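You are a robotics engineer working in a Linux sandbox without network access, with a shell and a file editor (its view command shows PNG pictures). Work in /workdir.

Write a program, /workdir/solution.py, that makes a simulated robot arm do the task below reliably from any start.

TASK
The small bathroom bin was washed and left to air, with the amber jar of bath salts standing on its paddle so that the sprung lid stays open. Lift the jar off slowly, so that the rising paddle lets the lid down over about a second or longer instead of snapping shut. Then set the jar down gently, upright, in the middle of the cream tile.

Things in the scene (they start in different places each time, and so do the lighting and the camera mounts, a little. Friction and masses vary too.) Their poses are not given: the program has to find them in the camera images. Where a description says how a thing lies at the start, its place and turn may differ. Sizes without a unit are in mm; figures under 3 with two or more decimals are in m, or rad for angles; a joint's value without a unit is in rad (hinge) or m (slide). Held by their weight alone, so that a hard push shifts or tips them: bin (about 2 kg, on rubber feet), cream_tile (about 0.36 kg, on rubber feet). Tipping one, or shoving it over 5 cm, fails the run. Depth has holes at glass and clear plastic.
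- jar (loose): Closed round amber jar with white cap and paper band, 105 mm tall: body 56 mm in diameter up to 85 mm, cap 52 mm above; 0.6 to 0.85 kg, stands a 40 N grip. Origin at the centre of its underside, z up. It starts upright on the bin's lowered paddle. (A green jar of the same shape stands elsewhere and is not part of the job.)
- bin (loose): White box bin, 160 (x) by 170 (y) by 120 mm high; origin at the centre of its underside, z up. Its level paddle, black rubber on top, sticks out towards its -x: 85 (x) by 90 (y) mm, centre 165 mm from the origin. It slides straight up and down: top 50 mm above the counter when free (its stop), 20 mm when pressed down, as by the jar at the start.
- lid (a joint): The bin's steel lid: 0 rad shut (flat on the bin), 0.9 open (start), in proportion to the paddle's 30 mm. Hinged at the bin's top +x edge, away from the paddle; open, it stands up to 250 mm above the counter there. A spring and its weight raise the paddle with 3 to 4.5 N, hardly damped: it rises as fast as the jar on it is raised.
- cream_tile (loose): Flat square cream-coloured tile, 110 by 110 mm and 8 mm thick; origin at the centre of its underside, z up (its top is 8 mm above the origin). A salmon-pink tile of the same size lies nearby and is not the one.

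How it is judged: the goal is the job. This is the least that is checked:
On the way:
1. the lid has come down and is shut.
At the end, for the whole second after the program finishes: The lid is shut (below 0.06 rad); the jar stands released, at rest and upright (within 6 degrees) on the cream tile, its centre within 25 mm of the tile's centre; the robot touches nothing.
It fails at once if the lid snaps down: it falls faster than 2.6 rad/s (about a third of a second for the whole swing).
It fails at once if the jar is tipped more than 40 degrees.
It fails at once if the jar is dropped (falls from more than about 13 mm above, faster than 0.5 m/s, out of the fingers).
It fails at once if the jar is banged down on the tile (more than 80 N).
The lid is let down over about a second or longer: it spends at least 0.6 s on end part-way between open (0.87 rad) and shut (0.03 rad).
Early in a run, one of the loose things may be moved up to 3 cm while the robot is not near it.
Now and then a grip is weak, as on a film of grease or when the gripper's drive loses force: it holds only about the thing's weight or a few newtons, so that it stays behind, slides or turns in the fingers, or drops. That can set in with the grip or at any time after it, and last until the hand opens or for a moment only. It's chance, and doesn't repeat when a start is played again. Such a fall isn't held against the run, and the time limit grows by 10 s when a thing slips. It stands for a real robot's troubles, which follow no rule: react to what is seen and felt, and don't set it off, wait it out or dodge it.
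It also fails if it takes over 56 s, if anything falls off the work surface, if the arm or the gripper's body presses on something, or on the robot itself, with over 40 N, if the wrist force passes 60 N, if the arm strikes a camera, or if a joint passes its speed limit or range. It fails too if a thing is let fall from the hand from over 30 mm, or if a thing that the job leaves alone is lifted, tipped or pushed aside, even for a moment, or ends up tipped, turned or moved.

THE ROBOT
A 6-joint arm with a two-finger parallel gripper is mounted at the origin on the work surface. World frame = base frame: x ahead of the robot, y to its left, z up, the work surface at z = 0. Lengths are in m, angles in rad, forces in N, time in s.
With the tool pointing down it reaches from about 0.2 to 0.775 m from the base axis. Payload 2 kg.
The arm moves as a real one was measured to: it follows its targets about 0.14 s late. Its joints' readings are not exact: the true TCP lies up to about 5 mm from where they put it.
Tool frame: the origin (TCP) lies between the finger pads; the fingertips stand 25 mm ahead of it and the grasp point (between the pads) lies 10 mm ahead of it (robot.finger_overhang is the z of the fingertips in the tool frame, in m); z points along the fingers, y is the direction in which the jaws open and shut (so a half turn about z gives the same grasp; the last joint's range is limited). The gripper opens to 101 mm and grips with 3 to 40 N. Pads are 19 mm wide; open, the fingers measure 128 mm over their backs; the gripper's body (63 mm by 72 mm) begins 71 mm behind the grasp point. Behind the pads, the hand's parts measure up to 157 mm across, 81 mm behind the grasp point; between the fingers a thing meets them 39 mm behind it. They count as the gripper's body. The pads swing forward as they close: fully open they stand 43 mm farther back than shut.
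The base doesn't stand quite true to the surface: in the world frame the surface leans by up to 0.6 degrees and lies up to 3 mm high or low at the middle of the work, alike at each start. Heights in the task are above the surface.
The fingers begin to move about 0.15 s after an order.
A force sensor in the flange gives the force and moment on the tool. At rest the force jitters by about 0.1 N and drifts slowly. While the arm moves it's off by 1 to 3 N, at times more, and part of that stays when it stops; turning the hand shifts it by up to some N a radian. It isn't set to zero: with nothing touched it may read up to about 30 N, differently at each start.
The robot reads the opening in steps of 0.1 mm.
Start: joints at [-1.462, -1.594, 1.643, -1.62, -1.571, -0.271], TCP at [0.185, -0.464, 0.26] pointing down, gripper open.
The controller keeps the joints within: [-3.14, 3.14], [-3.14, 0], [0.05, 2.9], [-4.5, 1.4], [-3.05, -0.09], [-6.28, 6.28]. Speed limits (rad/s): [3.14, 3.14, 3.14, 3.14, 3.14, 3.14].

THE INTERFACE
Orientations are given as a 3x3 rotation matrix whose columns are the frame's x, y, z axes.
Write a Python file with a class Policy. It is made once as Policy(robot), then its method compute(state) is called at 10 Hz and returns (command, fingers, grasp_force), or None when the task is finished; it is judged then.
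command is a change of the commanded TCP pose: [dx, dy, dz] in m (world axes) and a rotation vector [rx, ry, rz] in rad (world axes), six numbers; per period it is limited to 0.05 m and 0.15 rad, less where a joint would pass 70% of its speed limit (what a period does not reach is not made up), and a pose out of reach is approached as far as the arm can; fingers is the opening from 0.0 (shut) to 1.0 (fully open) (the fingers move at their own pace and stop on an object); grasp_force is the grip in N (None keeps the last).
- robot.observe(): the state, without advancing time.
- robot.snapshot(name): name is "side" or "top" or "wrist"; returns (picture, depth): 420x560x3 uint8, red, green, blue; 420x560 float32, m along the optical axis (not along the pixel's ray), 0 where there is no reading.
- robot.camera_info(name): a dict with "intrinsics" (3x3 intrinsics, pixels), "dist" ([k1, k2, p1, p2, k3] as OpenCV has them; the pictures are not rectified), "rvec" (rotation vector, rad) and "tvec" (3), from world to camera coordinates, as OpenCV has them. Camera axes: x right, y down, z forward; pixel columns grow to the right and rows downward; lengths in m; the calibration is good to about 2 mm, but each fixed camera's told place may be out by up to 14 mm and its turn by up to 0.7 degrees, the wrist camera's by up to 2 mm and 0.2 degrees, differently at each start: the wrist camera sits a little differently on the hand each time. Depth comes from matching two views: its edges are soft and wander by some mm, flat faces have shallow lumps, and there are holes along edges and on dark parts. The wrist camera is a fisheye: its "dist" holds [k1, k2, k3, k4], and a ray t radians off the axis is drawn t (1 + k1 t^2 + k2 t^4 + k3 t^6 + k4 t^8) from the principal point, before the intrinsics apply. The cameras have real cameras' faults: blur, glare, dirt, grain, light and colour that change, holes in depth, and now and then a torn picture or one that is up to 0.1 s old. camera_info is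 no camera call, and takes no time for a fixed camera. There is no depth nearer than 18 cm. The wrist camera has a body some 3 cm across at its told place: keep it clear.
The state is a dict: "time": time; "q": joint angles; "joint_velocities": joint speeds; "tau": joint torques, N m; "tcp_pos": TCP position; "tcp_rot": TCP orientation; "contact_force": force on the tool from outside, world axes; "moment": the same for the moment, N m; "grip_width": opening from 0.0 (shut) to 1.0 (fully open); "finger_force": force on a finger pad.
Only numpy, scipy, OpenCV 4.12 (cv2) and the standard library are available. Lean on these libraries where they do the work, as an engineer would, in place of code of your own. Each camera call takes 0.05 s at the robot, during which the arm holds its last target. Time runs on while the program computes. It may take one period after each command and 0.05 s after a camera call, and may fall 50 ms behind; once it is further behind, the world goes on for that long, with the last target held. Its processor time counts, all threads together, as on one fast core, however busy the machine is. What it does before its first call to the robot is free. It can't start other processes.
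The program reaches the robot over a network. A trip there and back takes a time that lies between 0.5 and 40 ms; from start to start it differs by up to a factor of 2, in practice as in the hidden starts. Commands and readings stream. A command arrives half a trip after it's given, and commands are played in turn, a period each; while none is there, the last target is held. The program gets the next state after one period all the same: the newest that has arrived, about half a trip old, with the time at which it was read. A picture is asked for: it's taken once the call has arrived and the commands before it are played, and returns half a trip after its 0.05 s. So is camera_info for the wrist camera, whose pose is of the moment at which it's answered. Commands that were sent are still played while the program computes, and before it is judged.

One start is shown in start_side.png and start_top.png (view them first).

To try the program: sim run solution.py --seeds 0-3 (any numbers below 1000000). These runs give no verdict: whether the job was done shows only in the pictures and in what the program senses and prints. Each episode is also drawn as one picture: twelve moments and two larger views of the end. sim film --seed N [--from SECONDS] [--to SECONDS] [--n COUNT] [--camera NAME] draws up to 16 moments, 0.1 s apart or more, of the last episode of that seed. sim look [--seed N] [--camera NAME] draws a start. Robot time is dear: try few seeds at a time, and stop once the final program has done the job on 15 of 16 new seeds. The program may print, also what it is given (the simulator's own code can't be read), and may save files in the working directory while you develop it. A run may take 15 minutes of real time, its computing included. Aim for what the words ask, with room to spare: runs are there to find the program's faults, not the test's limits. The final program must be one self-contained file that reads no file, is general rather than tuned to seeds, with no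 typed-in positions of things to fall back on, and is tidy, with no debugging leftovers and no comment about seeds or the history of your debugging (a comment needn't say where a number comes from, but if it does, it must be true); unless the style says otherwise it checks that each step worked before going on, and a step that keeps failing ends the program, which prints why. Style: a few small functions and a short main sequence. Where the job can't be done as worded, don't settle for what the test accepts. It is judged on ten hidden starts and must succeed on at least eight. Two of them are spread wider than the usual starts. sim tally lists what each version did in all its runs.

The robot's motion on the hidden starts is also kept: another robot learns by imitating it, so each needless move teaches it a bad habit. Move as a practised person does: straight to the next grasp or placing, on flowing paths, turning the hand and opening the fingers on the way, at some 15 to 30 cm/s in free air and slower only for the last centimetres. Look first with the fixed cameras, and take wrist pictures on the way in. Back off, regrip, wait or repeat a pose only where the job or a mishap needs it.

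View /workdir/start_side.png

View /workdir/start_top.png

```bash
cd /workdir; ls -la; sim --help; sim run --help; sim look --help; sim film --help; nproc; python3 -c "import matplotlib; print('mpl')"
```

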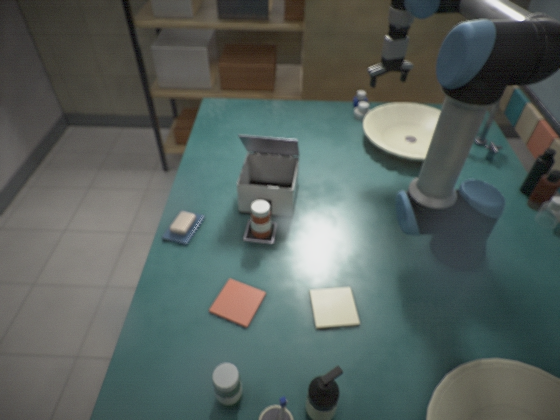

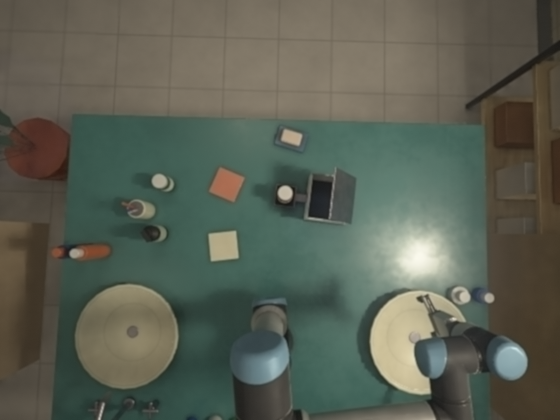

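```text
total 532
drwxr-xr-x  3 agent agent   4096 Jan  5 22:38 .
drwxr-xr-x 23 root  root    4096 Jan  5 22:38 ..
drwxr-xr-x  2 agent agent   4096 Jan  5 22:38 pics
-rw-r--r--  1 agent agent 323297 Jan  1  1970 start_side.png
-rw-r--r--  1 agent agent 206273 Jan  1  1970 start_top.png
usage: sim [-h] {run,look,film,tally} ...

positional arguments:
  {run,look,film,tally}

options:
  -h, --help            show this help message and exit
usage: sim run [-h] [--seeds SEEDS] [--film] program

positional arguments:
  program

options:
  -h, --help     show this help message and exit
  --seeds SEEDS
  --film
usage: sim look [-h] [--seed SEED] [--camera CAMERA]

options:
  -h, --help       show this help message and exit
  --seed SEED
  --camera CAMERA
usage: sim film [-h] [--seed SEED] [--from START] [--to STOP] [--n N]
                [--camera CAMERA]

options:
  -h, --help       show this help message and exit
  --seed SEED
  --from START
  --to STOP
  --n N
  --camera CAMERA
4
Traceback (most recent call last):
  File "<string>", line 1, in <module>
    import matplotlib; print('mpl')
    ^^^^^^^^^^^^^^^^^
ModuleNotFoundError: No module named 'matplotlib'
```

```bash
cd /workdir; mkdir -p data; cat > probe.py <<'E'
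import numpy as np, pickle, time, os
class Policy:
    def __init__(s, robot):
        s.r=robot
    def compute(s, st):
        d={'state':st}
        for n in ('top','side','wrist'):
            d[n]=(s.r.snapshot(n), s.r.camera_info(n))
        d['top2']=(s.r.snapshot('top'), s.r.camera_info('top'))
        k=str(int(abs(d['top'][1]['tvec'][0])*1e7))
        pickle.dump(d,open(f'/workdir/data/p_{k}.pkl','wb'))
        print(k, s.r.observe()['time'], s.r.finger_overhang, [a for a in dir(s.r) if a[0]!='_'])
        return None
E
time sim run probe.py --seeds 0-7; ls data pics; sim tally
```

```text
seed 0: ran (1.54 s)
  peaks (forces smoothed over 0.04 s; joint_speed as a share of its limit): {'wrist_N': 0.02, 'joint_speed': 0.0}
  printed:
    302630 0.2417 0.025 ['MotionError', 'camera_info', 'finger_overhang', 'observe', 'snapshot']
seed 1: ran (1.55 s)
  peaks (forces smoothed over 0.04 s; joint_speed as a share of its limit): {'wrist_N': 0.02, 'joint_speed': 0.0}
  printed:
    366508 0.25 0.025 ['MotionError', 'camera_info', 'finger_overhang', 'observe', 'snapshot']
seed 2: ran (1.54 s)
  peaks (forces smoothed over 0.04 s; joint_speed as a share of its limit): {'wrist_N': 0.02, 'joint_speed': 0.0}
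  printed:
    17209 0.2417 0.025 ['MotionError', 'camera_info', 'finger_overhang', 'observe', 'snapshot']
seed 3: ran (1.56 s)
  peaks (forces smoothed over 0.04 s; joint_speed as a share of its limit): {'wrist_N': 0.02, 'joint_speed': 0.0}
  printed:
    470589 0.2583 0.025 ['MotionError', 'camera_info', 'finger_overhang', 'observe', 'snapshot']
seed 4: ran (1.57 s)
  peaks (forces smoothed over 0.04 s; joint_speed as a share of its limit): {'wrist_N': 0.02, 'joint_speed': 0.0}
  printed:
    179399 0.2583 0.025 ['MotionError', 'camera_info', 'finger_overhang', 'observe', 'snapshot']
seed 5: ran (1.55 s)
  peaks (forces smoothed over 0.04 s; joint_speed as a share of its limit): {'wrist_N': 0.02, 'joint_speed': 0.0}
  printed:
    320107 0.25 0.025 ['MotionError', 'camera_info', 'finger_overhang', 'observe', 'snapshot']
seed 6: ran (1.54 s)
  peaks (forces smoothed over 0.04 s; joint_speed as a share of its limit): {'wrist_N': 0.02, 'joint_speed': 0.0}
  printed:
    524773 0.2417 0.025 ['MotionError', 'camera_info', 'finger_overhang', 'observe', 'snapshot']
seed 7: ran (1.56 s)
  peaks (forces smoothed over 0.04 s; joint_speed as a share of its limit): {'wrist_N': 0.02, 'joint_speed': 0.0}
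  printed:
    273269 0.2583 0.025 ['MotionError', 'camera_info', 'finger_overhang', 'observe', 'snapshot']
8 run
data:
p_17209.pkl
p_179399.pkl
p_273269.pkl
p_302630.pkl
p_320107.pkl
p_366508.pkl
p_470589.pkl
p_524773.pkl

pics:
version 1, probe.py: 8 runs, on seeds 0-7; peak wrist force 0 N, highest fall 0 mm, largest shift of a thing to be left alone 0 mm
The program as it stands hasn't run.

real	0m12.951s
user	0m0.037s
sys	0m0.008s
```

```bash
cd /workdir; i=0; for k in 302630 366508 17209 470589 179399 320107 524773 273269; do mv data/p_$k.pkl data/s$i.pkl; i=$((i+1)); done
cat > v.py <<'E'
import pickle,numpy as np,cv2
np.set_printoptions(precision=4,suppress=True)
D=[pickle.load(open(f'data/s{i}.pkl','rb')) for i in range(8)]
print(D[0]['state'])
for n in ('top','side','wrist'):
    print(n,D[0][n][1])
    for d in D:
        c=d[n][1];R=cv2.Rodrigues(np.array(c['rvec']))[0]; p=-R.T@c['tvec']; print(p,R[2])
        if n=='wrist': print('  tool',d['state']['tcp_rot'].T@(p-d['state']['tcp_pos']), (R@d['state']['tcp_rot']).ravel())
    ims=[d[n][0][0][...,::-1] for d in D]
    dp=D[0][n][0][1]; ims.append(cv2.applyColorMap(np.uint8(np.clip(dp/np.percentile(dp,60)*200,0,255)),cv2.COLORMAP_JET))
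    cv2.imwrite(f'data/{n}.png',np.vstack([np.hstack(ims[k*3:k*3+3]) for k in range(3)]))
E
python3 v.py
```

View /workdir/data/top.png

View /workdir/data/side.png

View /workdir/data/wrist.png

```text
{'time': 0.0, 'q': array([-1.4623, -1.5939,  1.6434, -1.6203, -1.5708, -0.2714]), 'joint_velocities': array([ 0.0011, -0.0007, -0.0029, -0.0006, -0.0024,  0.0001]), 'tau': array([  0.1023, -21.3216, -22.5364,  -2.422 ,  -0.0022,   0.0038]), 'tcp_pos': array([ 0.1854, -0.4643,  0.26  ]), 'tcp_rot': array([[ 0.3708, -0.9287, -0.    ],
       [-0.9287, -0.3708,  0.    ],
       [-0.    , -0.    , -1.    ]]), 'contact_force': array([  8.2925,  16.0321, -26.8598]), 'moment': array([ 0.5263, -0.0319,  0.1442]), 'finger_force': 0.0, 'grip_width': 1.0004464285714285}
top {'intrinsics': array([[305.9817,   0.    , 280.6783],
       [  0.    , 305.795 , 213.7933],
       [  0.    ,   0.    ,   1.    ]]), 'dist': array([0., 0., 0., 0., 0.]), 'rvec': array([ 2.1905, -2.179 ,  0.0706]), 'tvec': array([-0.0303,  0.5159,  1.2214])}
[ 0.4313 -0.0325  1.2537] [ 0.0684  0.004  -0.9976]
[ 0.4206 -0.0088  1.2293] [ 0.0721 -0.0165 -0.9973]
[ 0.4255 -0.0413  1.2394] [ 0.0682  0.035  -0.9971]
[ 0.4537 -0.0444  1.2704] [ 0.0285  0.0038 -0.9996]
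[ 0.439  -0.0392  1.2494] [ 0.0672  0.0033 -0.9977]
[ 0.4288 -0.0324  1.2596] [ 0.0603 -0.0046 -0.9982]
[ 0.4169 -0.0254  1.2321] [ 0.0893 -0.0126 -0.9959]
[ 0.4035 -0.0338  1.2399] [ 0.0914  0.0191 -0.9956]
side {'intrinsics': array([[403.7192,   0.    , 279.5   ],
       [  0.    , 403.7192, 209.5   ],
       [  0.    ,   0.    ,   1.    ]]), 'dist': array([-0.,  0.,  0.,  0.,  0.]), 'rvec': array([-0.0379,  2.8991, -1.2083]), 'tvec': array([0.505 , 0.0951, 1.1977])}
[0.4964 0.7946 0.9059] [ 0.0088 -0.7101 -0.7041]
[0.5131 0.7912 0.9026] [-0.0203 -0.7179 -0.6958]
[0.5004 0.8071 0.9122] [ 0.0125 -0.7135 -0.7006]
[0.5136 0.8128 0.9024] [-0.0126 -0.7101 -0.704 ]
[0.4893 0.8    0.9011] [ 0.028  -0.7096 -0.7041]
[0.4988 0.79   0.9254] [-0.0061 -0.7025 -0.7116]
[0.4946 0.8259 0.8988] [ 0.0117 -0.7133 -0.7007]
[0.4871 0.7932 0.9047] [ 0.0124 -0.7022 -0.7119]
wrist {'intrinsics': array([[262.4125,   0.    , 282.23  ],
       [  0.    , 262.465 , 219.7445],
       [  0.    ,   0.    ,   1.    ]]), 'dist': array([-0.0225,  0.001 , -0.0017, -0.    ]), 'rvec': array([-0.5684,  2.9573,  0.5842]), 'tvec': array([-0.0085,  0.3862,  0.6002])}
[ 0.2095 -0.5468  0.4082] [-0.1418  0.353  -0.9248]
  tool [ 0.0855  0.0081 -0.1482] [ 0.0001  1.     -0.0009 -0.9248 -0.0003 -0.3803 -0.3803  0.0008  0.9248]
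[ 0.2095 -0.5468  0.4082] [-0.1418  0.353  -0.9248]
  tool [ 0.0855  0.0081 -0.1482] [ 0.0001  1.     -0.0009 -0.9248 -0.0002 -0.3804 -0.3804  0.0008  0.9248]
[ 0.2095 -0.5468  0.4082] [-0.1418  0.353  -0.9248]
  tool [ 0.0855  0.0082 -0.1482] [ 0.0001  1.     -0.0008 -0.9248 -0.0002 -0.3803 -0.3803  0.0008  0.9248]
[ 0.2095 -0.5468  0.4082] [-0.1418  0.353  -0.9248]
  tool [ 0.0855  0.0082 -0.1482] [ 0.0001  1.     -0.0009 -0.9248 -0.0002 -0.3804 -0.3804  0.0009  0.9248]
[ 0.2095 -0.5468  0.4082] [-0.1418  0.353  -0.9248]
  tool [ 0.0855  0.0082 -0.1482] [ 0.0001  1.     -0.0009 -0.9248 -0.0002 -0.3803 -0.3803  0.0008  0.9248]
[ 0.2095 -0.5468  0.4082] [-0.1418  0.353  -0.9248]
  tool [ 0.0855  0.0082 -0.1482] [ 0.0001  1.     -0.0008 -0.9248 -0.0003 -0.3804 -0.3804  0.0008  0.9248]
[ 0.2095 -0.5468  0.4082] [-0.1418  0.353  -0.9248]
  tool [ 0.0855  0.0081 -0.1482] [ 0.0002  1.     -0.0008 -0.9248 -0.0002 -0.3804 -0.3804  0.0008  0.9248]
[ 0.2095 -0.5468  0.4082] [-0.1418  0.353  -0.9248]
  tool [ 0.0855  0.0081 -0.1482] [ 0.0001  1.     -0.0008 -0.9248 -0.0002 -0.3804 -0.3804  0.0008  0.9248]
```

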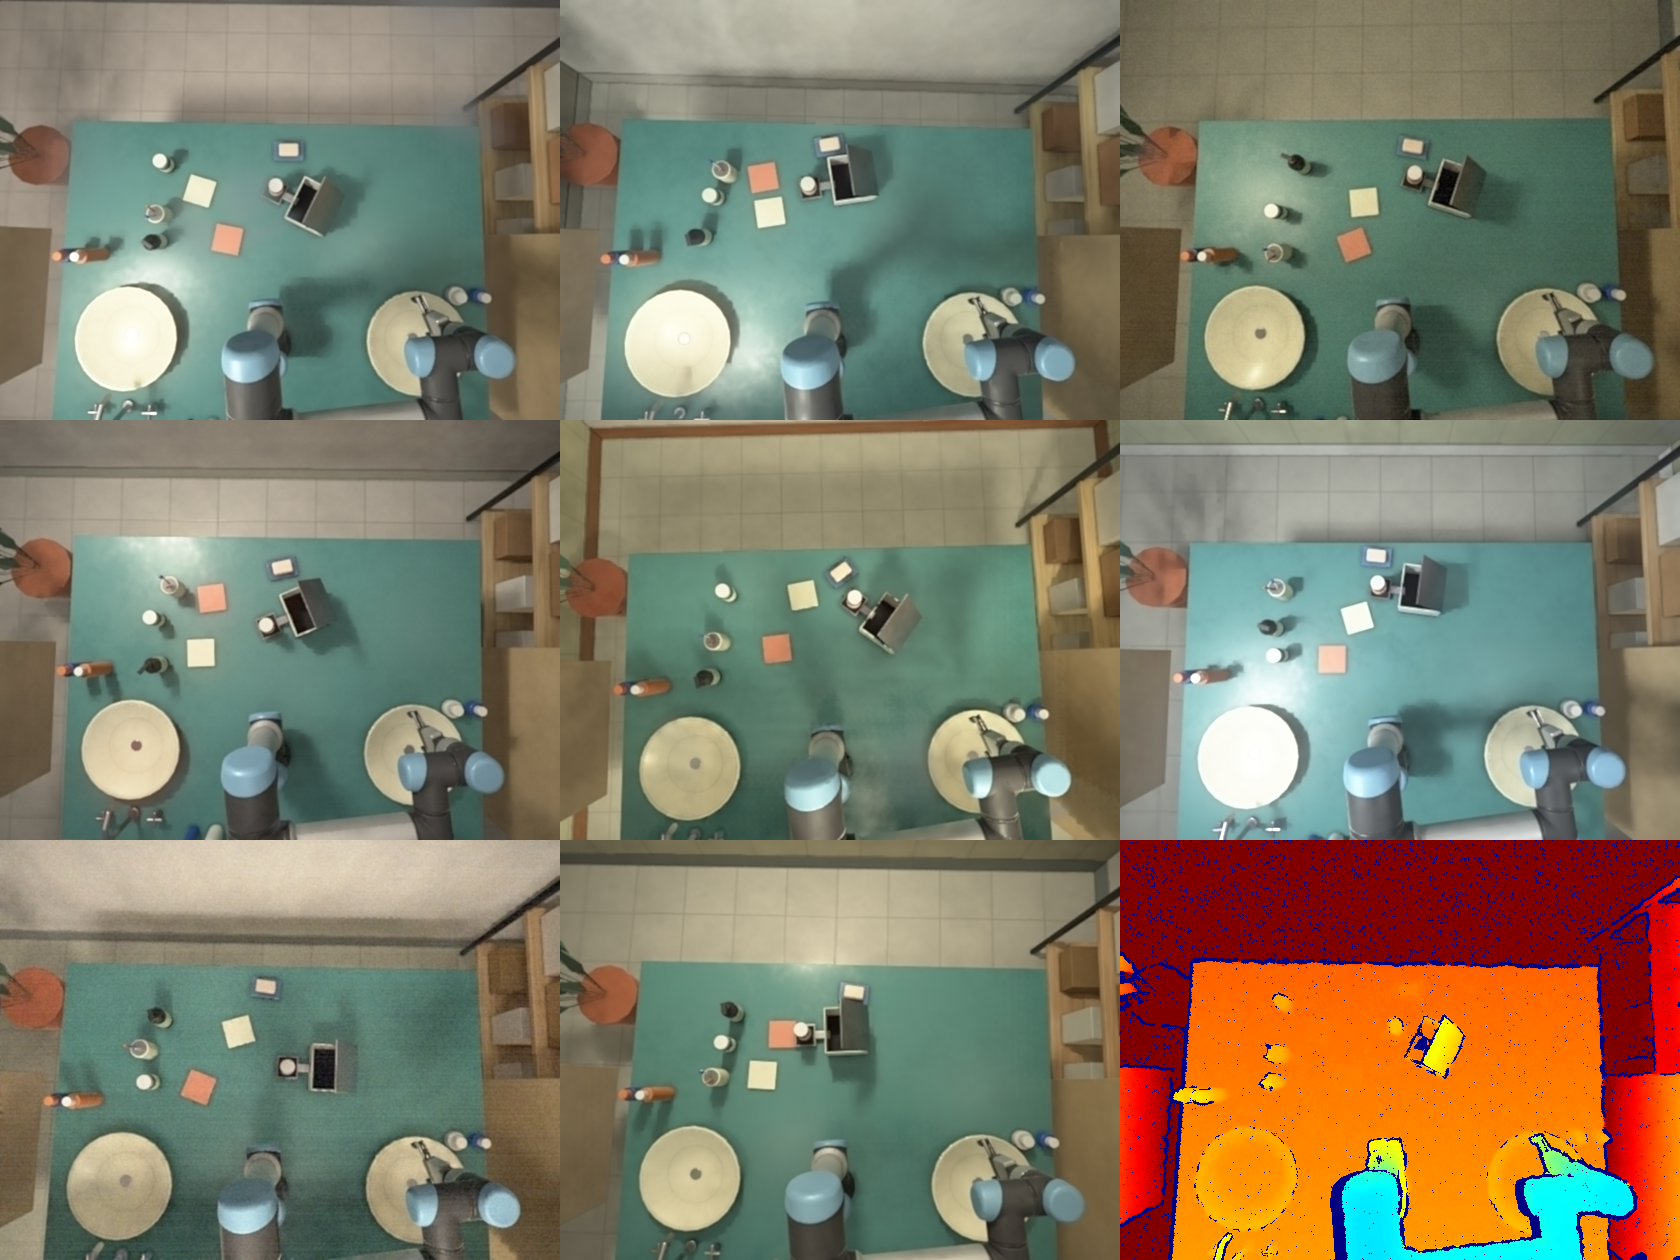

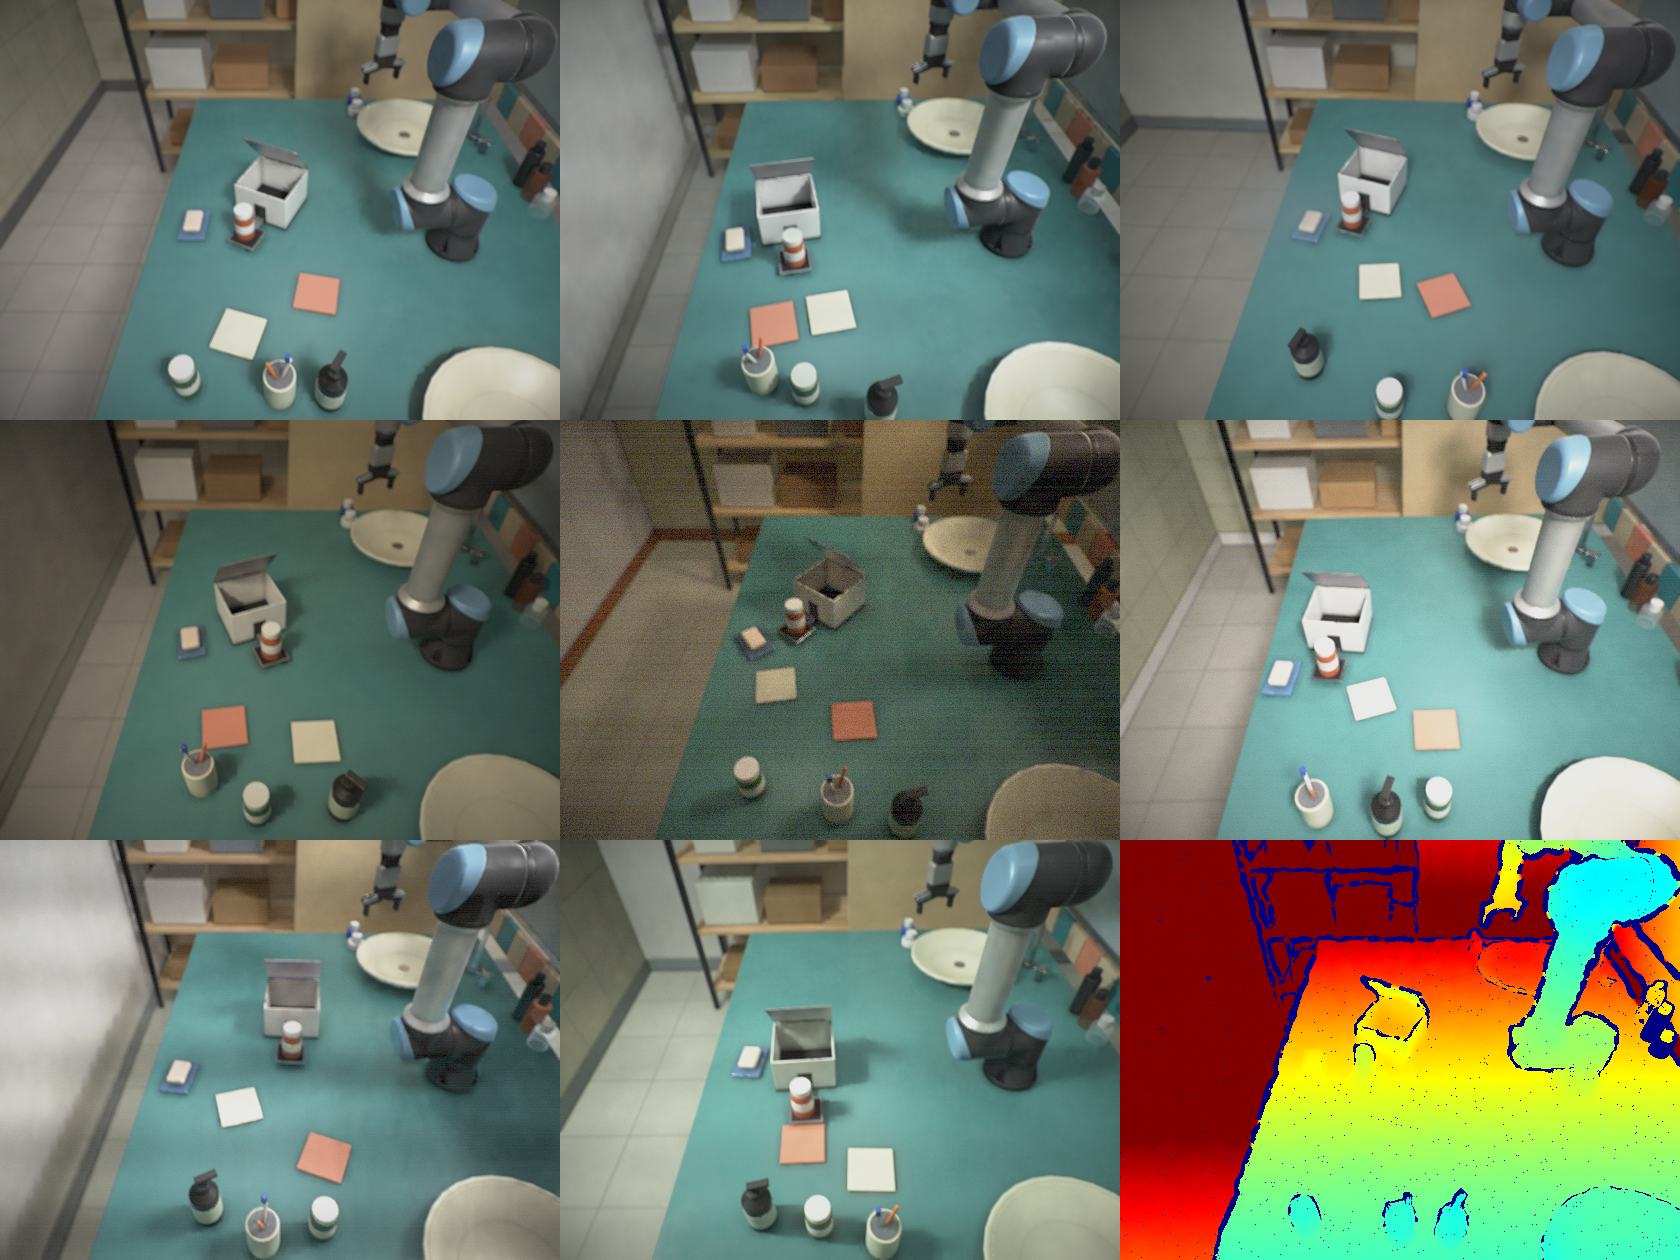

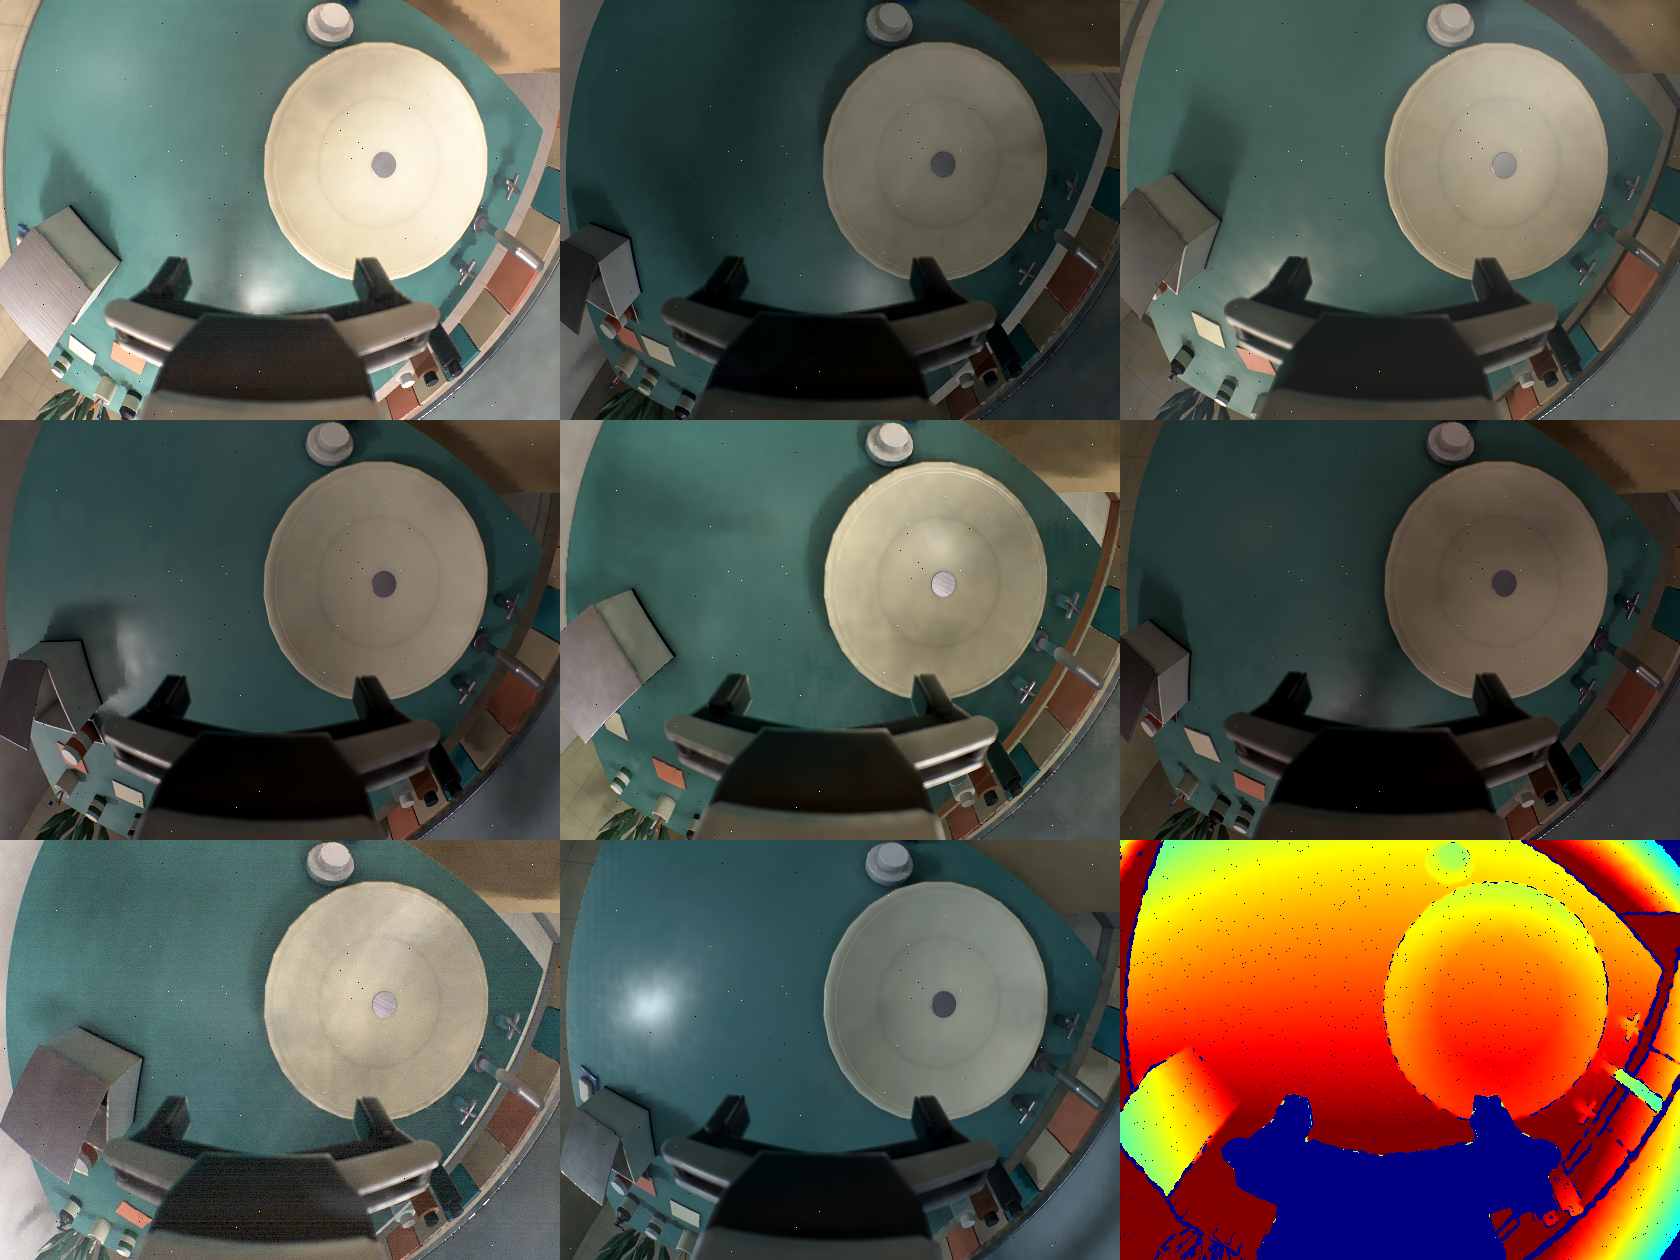

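```bash
cd /workdir; cat > v2.py <<'E'
import pickle,numpy as np,cv2
np.set_printoptions(precision=4,suppress=True)
D=[pickle.load(open(f'data/s{i}.pkl','rb')) for i in range(8)]
def cloud(dp,c):
    K=c['intrinsics'];v,u=np.mgrid[:420,:560]
    r=np.dstack([(u-K[0,2])/K[0,0],(v-K[1,2])/K[1,1],np.ones(u.shape)])
    R=cv2.Rodrigues(np.array(c['rvec']))[0]
    return (r*dp[...,None]-c['tvec'])@R
rows=[]
for i,d in enumerate(D):
    row=[]
    for n,sl in (('top',np.s_[110:270,130:370]),('side',np.s_[120:360,80:440])):
        (im,dp),c=d[n];P=cloud(dp,c)
        if i==0: print(c['dist'].tolist())
        m=(dp>0)&(abs(P[...,2])<.035)&(P[...,0]>.25)&(P[...,0]<.8)&(abs(P[...,1])<.5)
        A=np.c_[P[m][:,:2]-[.5,0],np.ones(m.sum())];z=P[m][:,2];k=np.ones(len(z),bool)
        for t in(.015,.008,.006):
            w=np.linalg.lstsq(A[k],z[k],rcond=None)[0];k=abs(A@w-z)<t
        print(i,n,w,(A@w-z)[k].std(),k.mean())
        h=P[...,2]-((P[...,:2]-[.5,0])@w[:2]+w[2])
        col=cv2.applyColorMap(np.uint8(np.clip((h+.02)/.18*255,0,255)),cv2.COLORMAP_TURBO);col[dp==0]=0
        row+=[cv2.resize(x[sl],(480,320),interpolation=cv2.INTER_NEAREST) for x in(im[...,::-1],col)]
    rows.append(np.hstack(row))
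cv2.imwrite('data/h.png',np.vstack([rows[i] for i in(0,4,5,7)]))
E
python3 v2.py
```

View /workdir/data/h.png

```text
[0.0, 0.0, 0.0, 0.0, 0.0]
0 top [-0.0117  0.0036  0.0086] 0.0029474471343771437 0.82570620506355
[-0.0, 0.0, 0.0, 0.0, 0.0]
0 side [-0.0159  0.0071 -0.0105] 0.0025610918292240355 0.8566440920371851
1 top [-0.006   0.0134 -0.0057] 0.002961241934815234 0.817575996323288
1 side [-0.0096 -0.0001 -0.0041] 0.0026333711987577037 0.8515085152977696
2 top [-0.0042  0.0055  0.0145] 0.0029117910937443976 0.8381113544362598
2 side [ 0.0025  0.0059 -0.0053] 0.0025443975748931373 0.8756981148225023
3 top [-0.0081 -0.0059  0.0039] 0.0029763037153796566 0.8087784130525728
3 side [-0.0025 -0.0082  0.0127] 0.002642560094123915 0.8748928689155038
4 top [-0.0091  0.0053 -0.0022] 0.0029730355628228094 0.8199744448665263
4 side [-0.0114  0.006  -0.004 ] 0.00256391831616942 0.8686188077246012
5 top [-0.0073  0.003  -0.0004] 0.0029499482056065977 0.8354190367842245
5 side [-0.0019  0.0081 -0.0051] 0.0026243260885747285 0.87431998286571
6 top [-0.0054 -0.0037  0.0022] 0.002952153474349406 0.818648445417988
6 side [0.0006 0.0013 0.0069] 0.0026029772934837835 0.8884441350504699
7 top [0.0027 0.0018 0.0032] 0.002925190542001495 0.8403705080964132
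7 side [-0.0063  0.0037  0.0044] 0.0025796699966721824 0.8658065891886129
```

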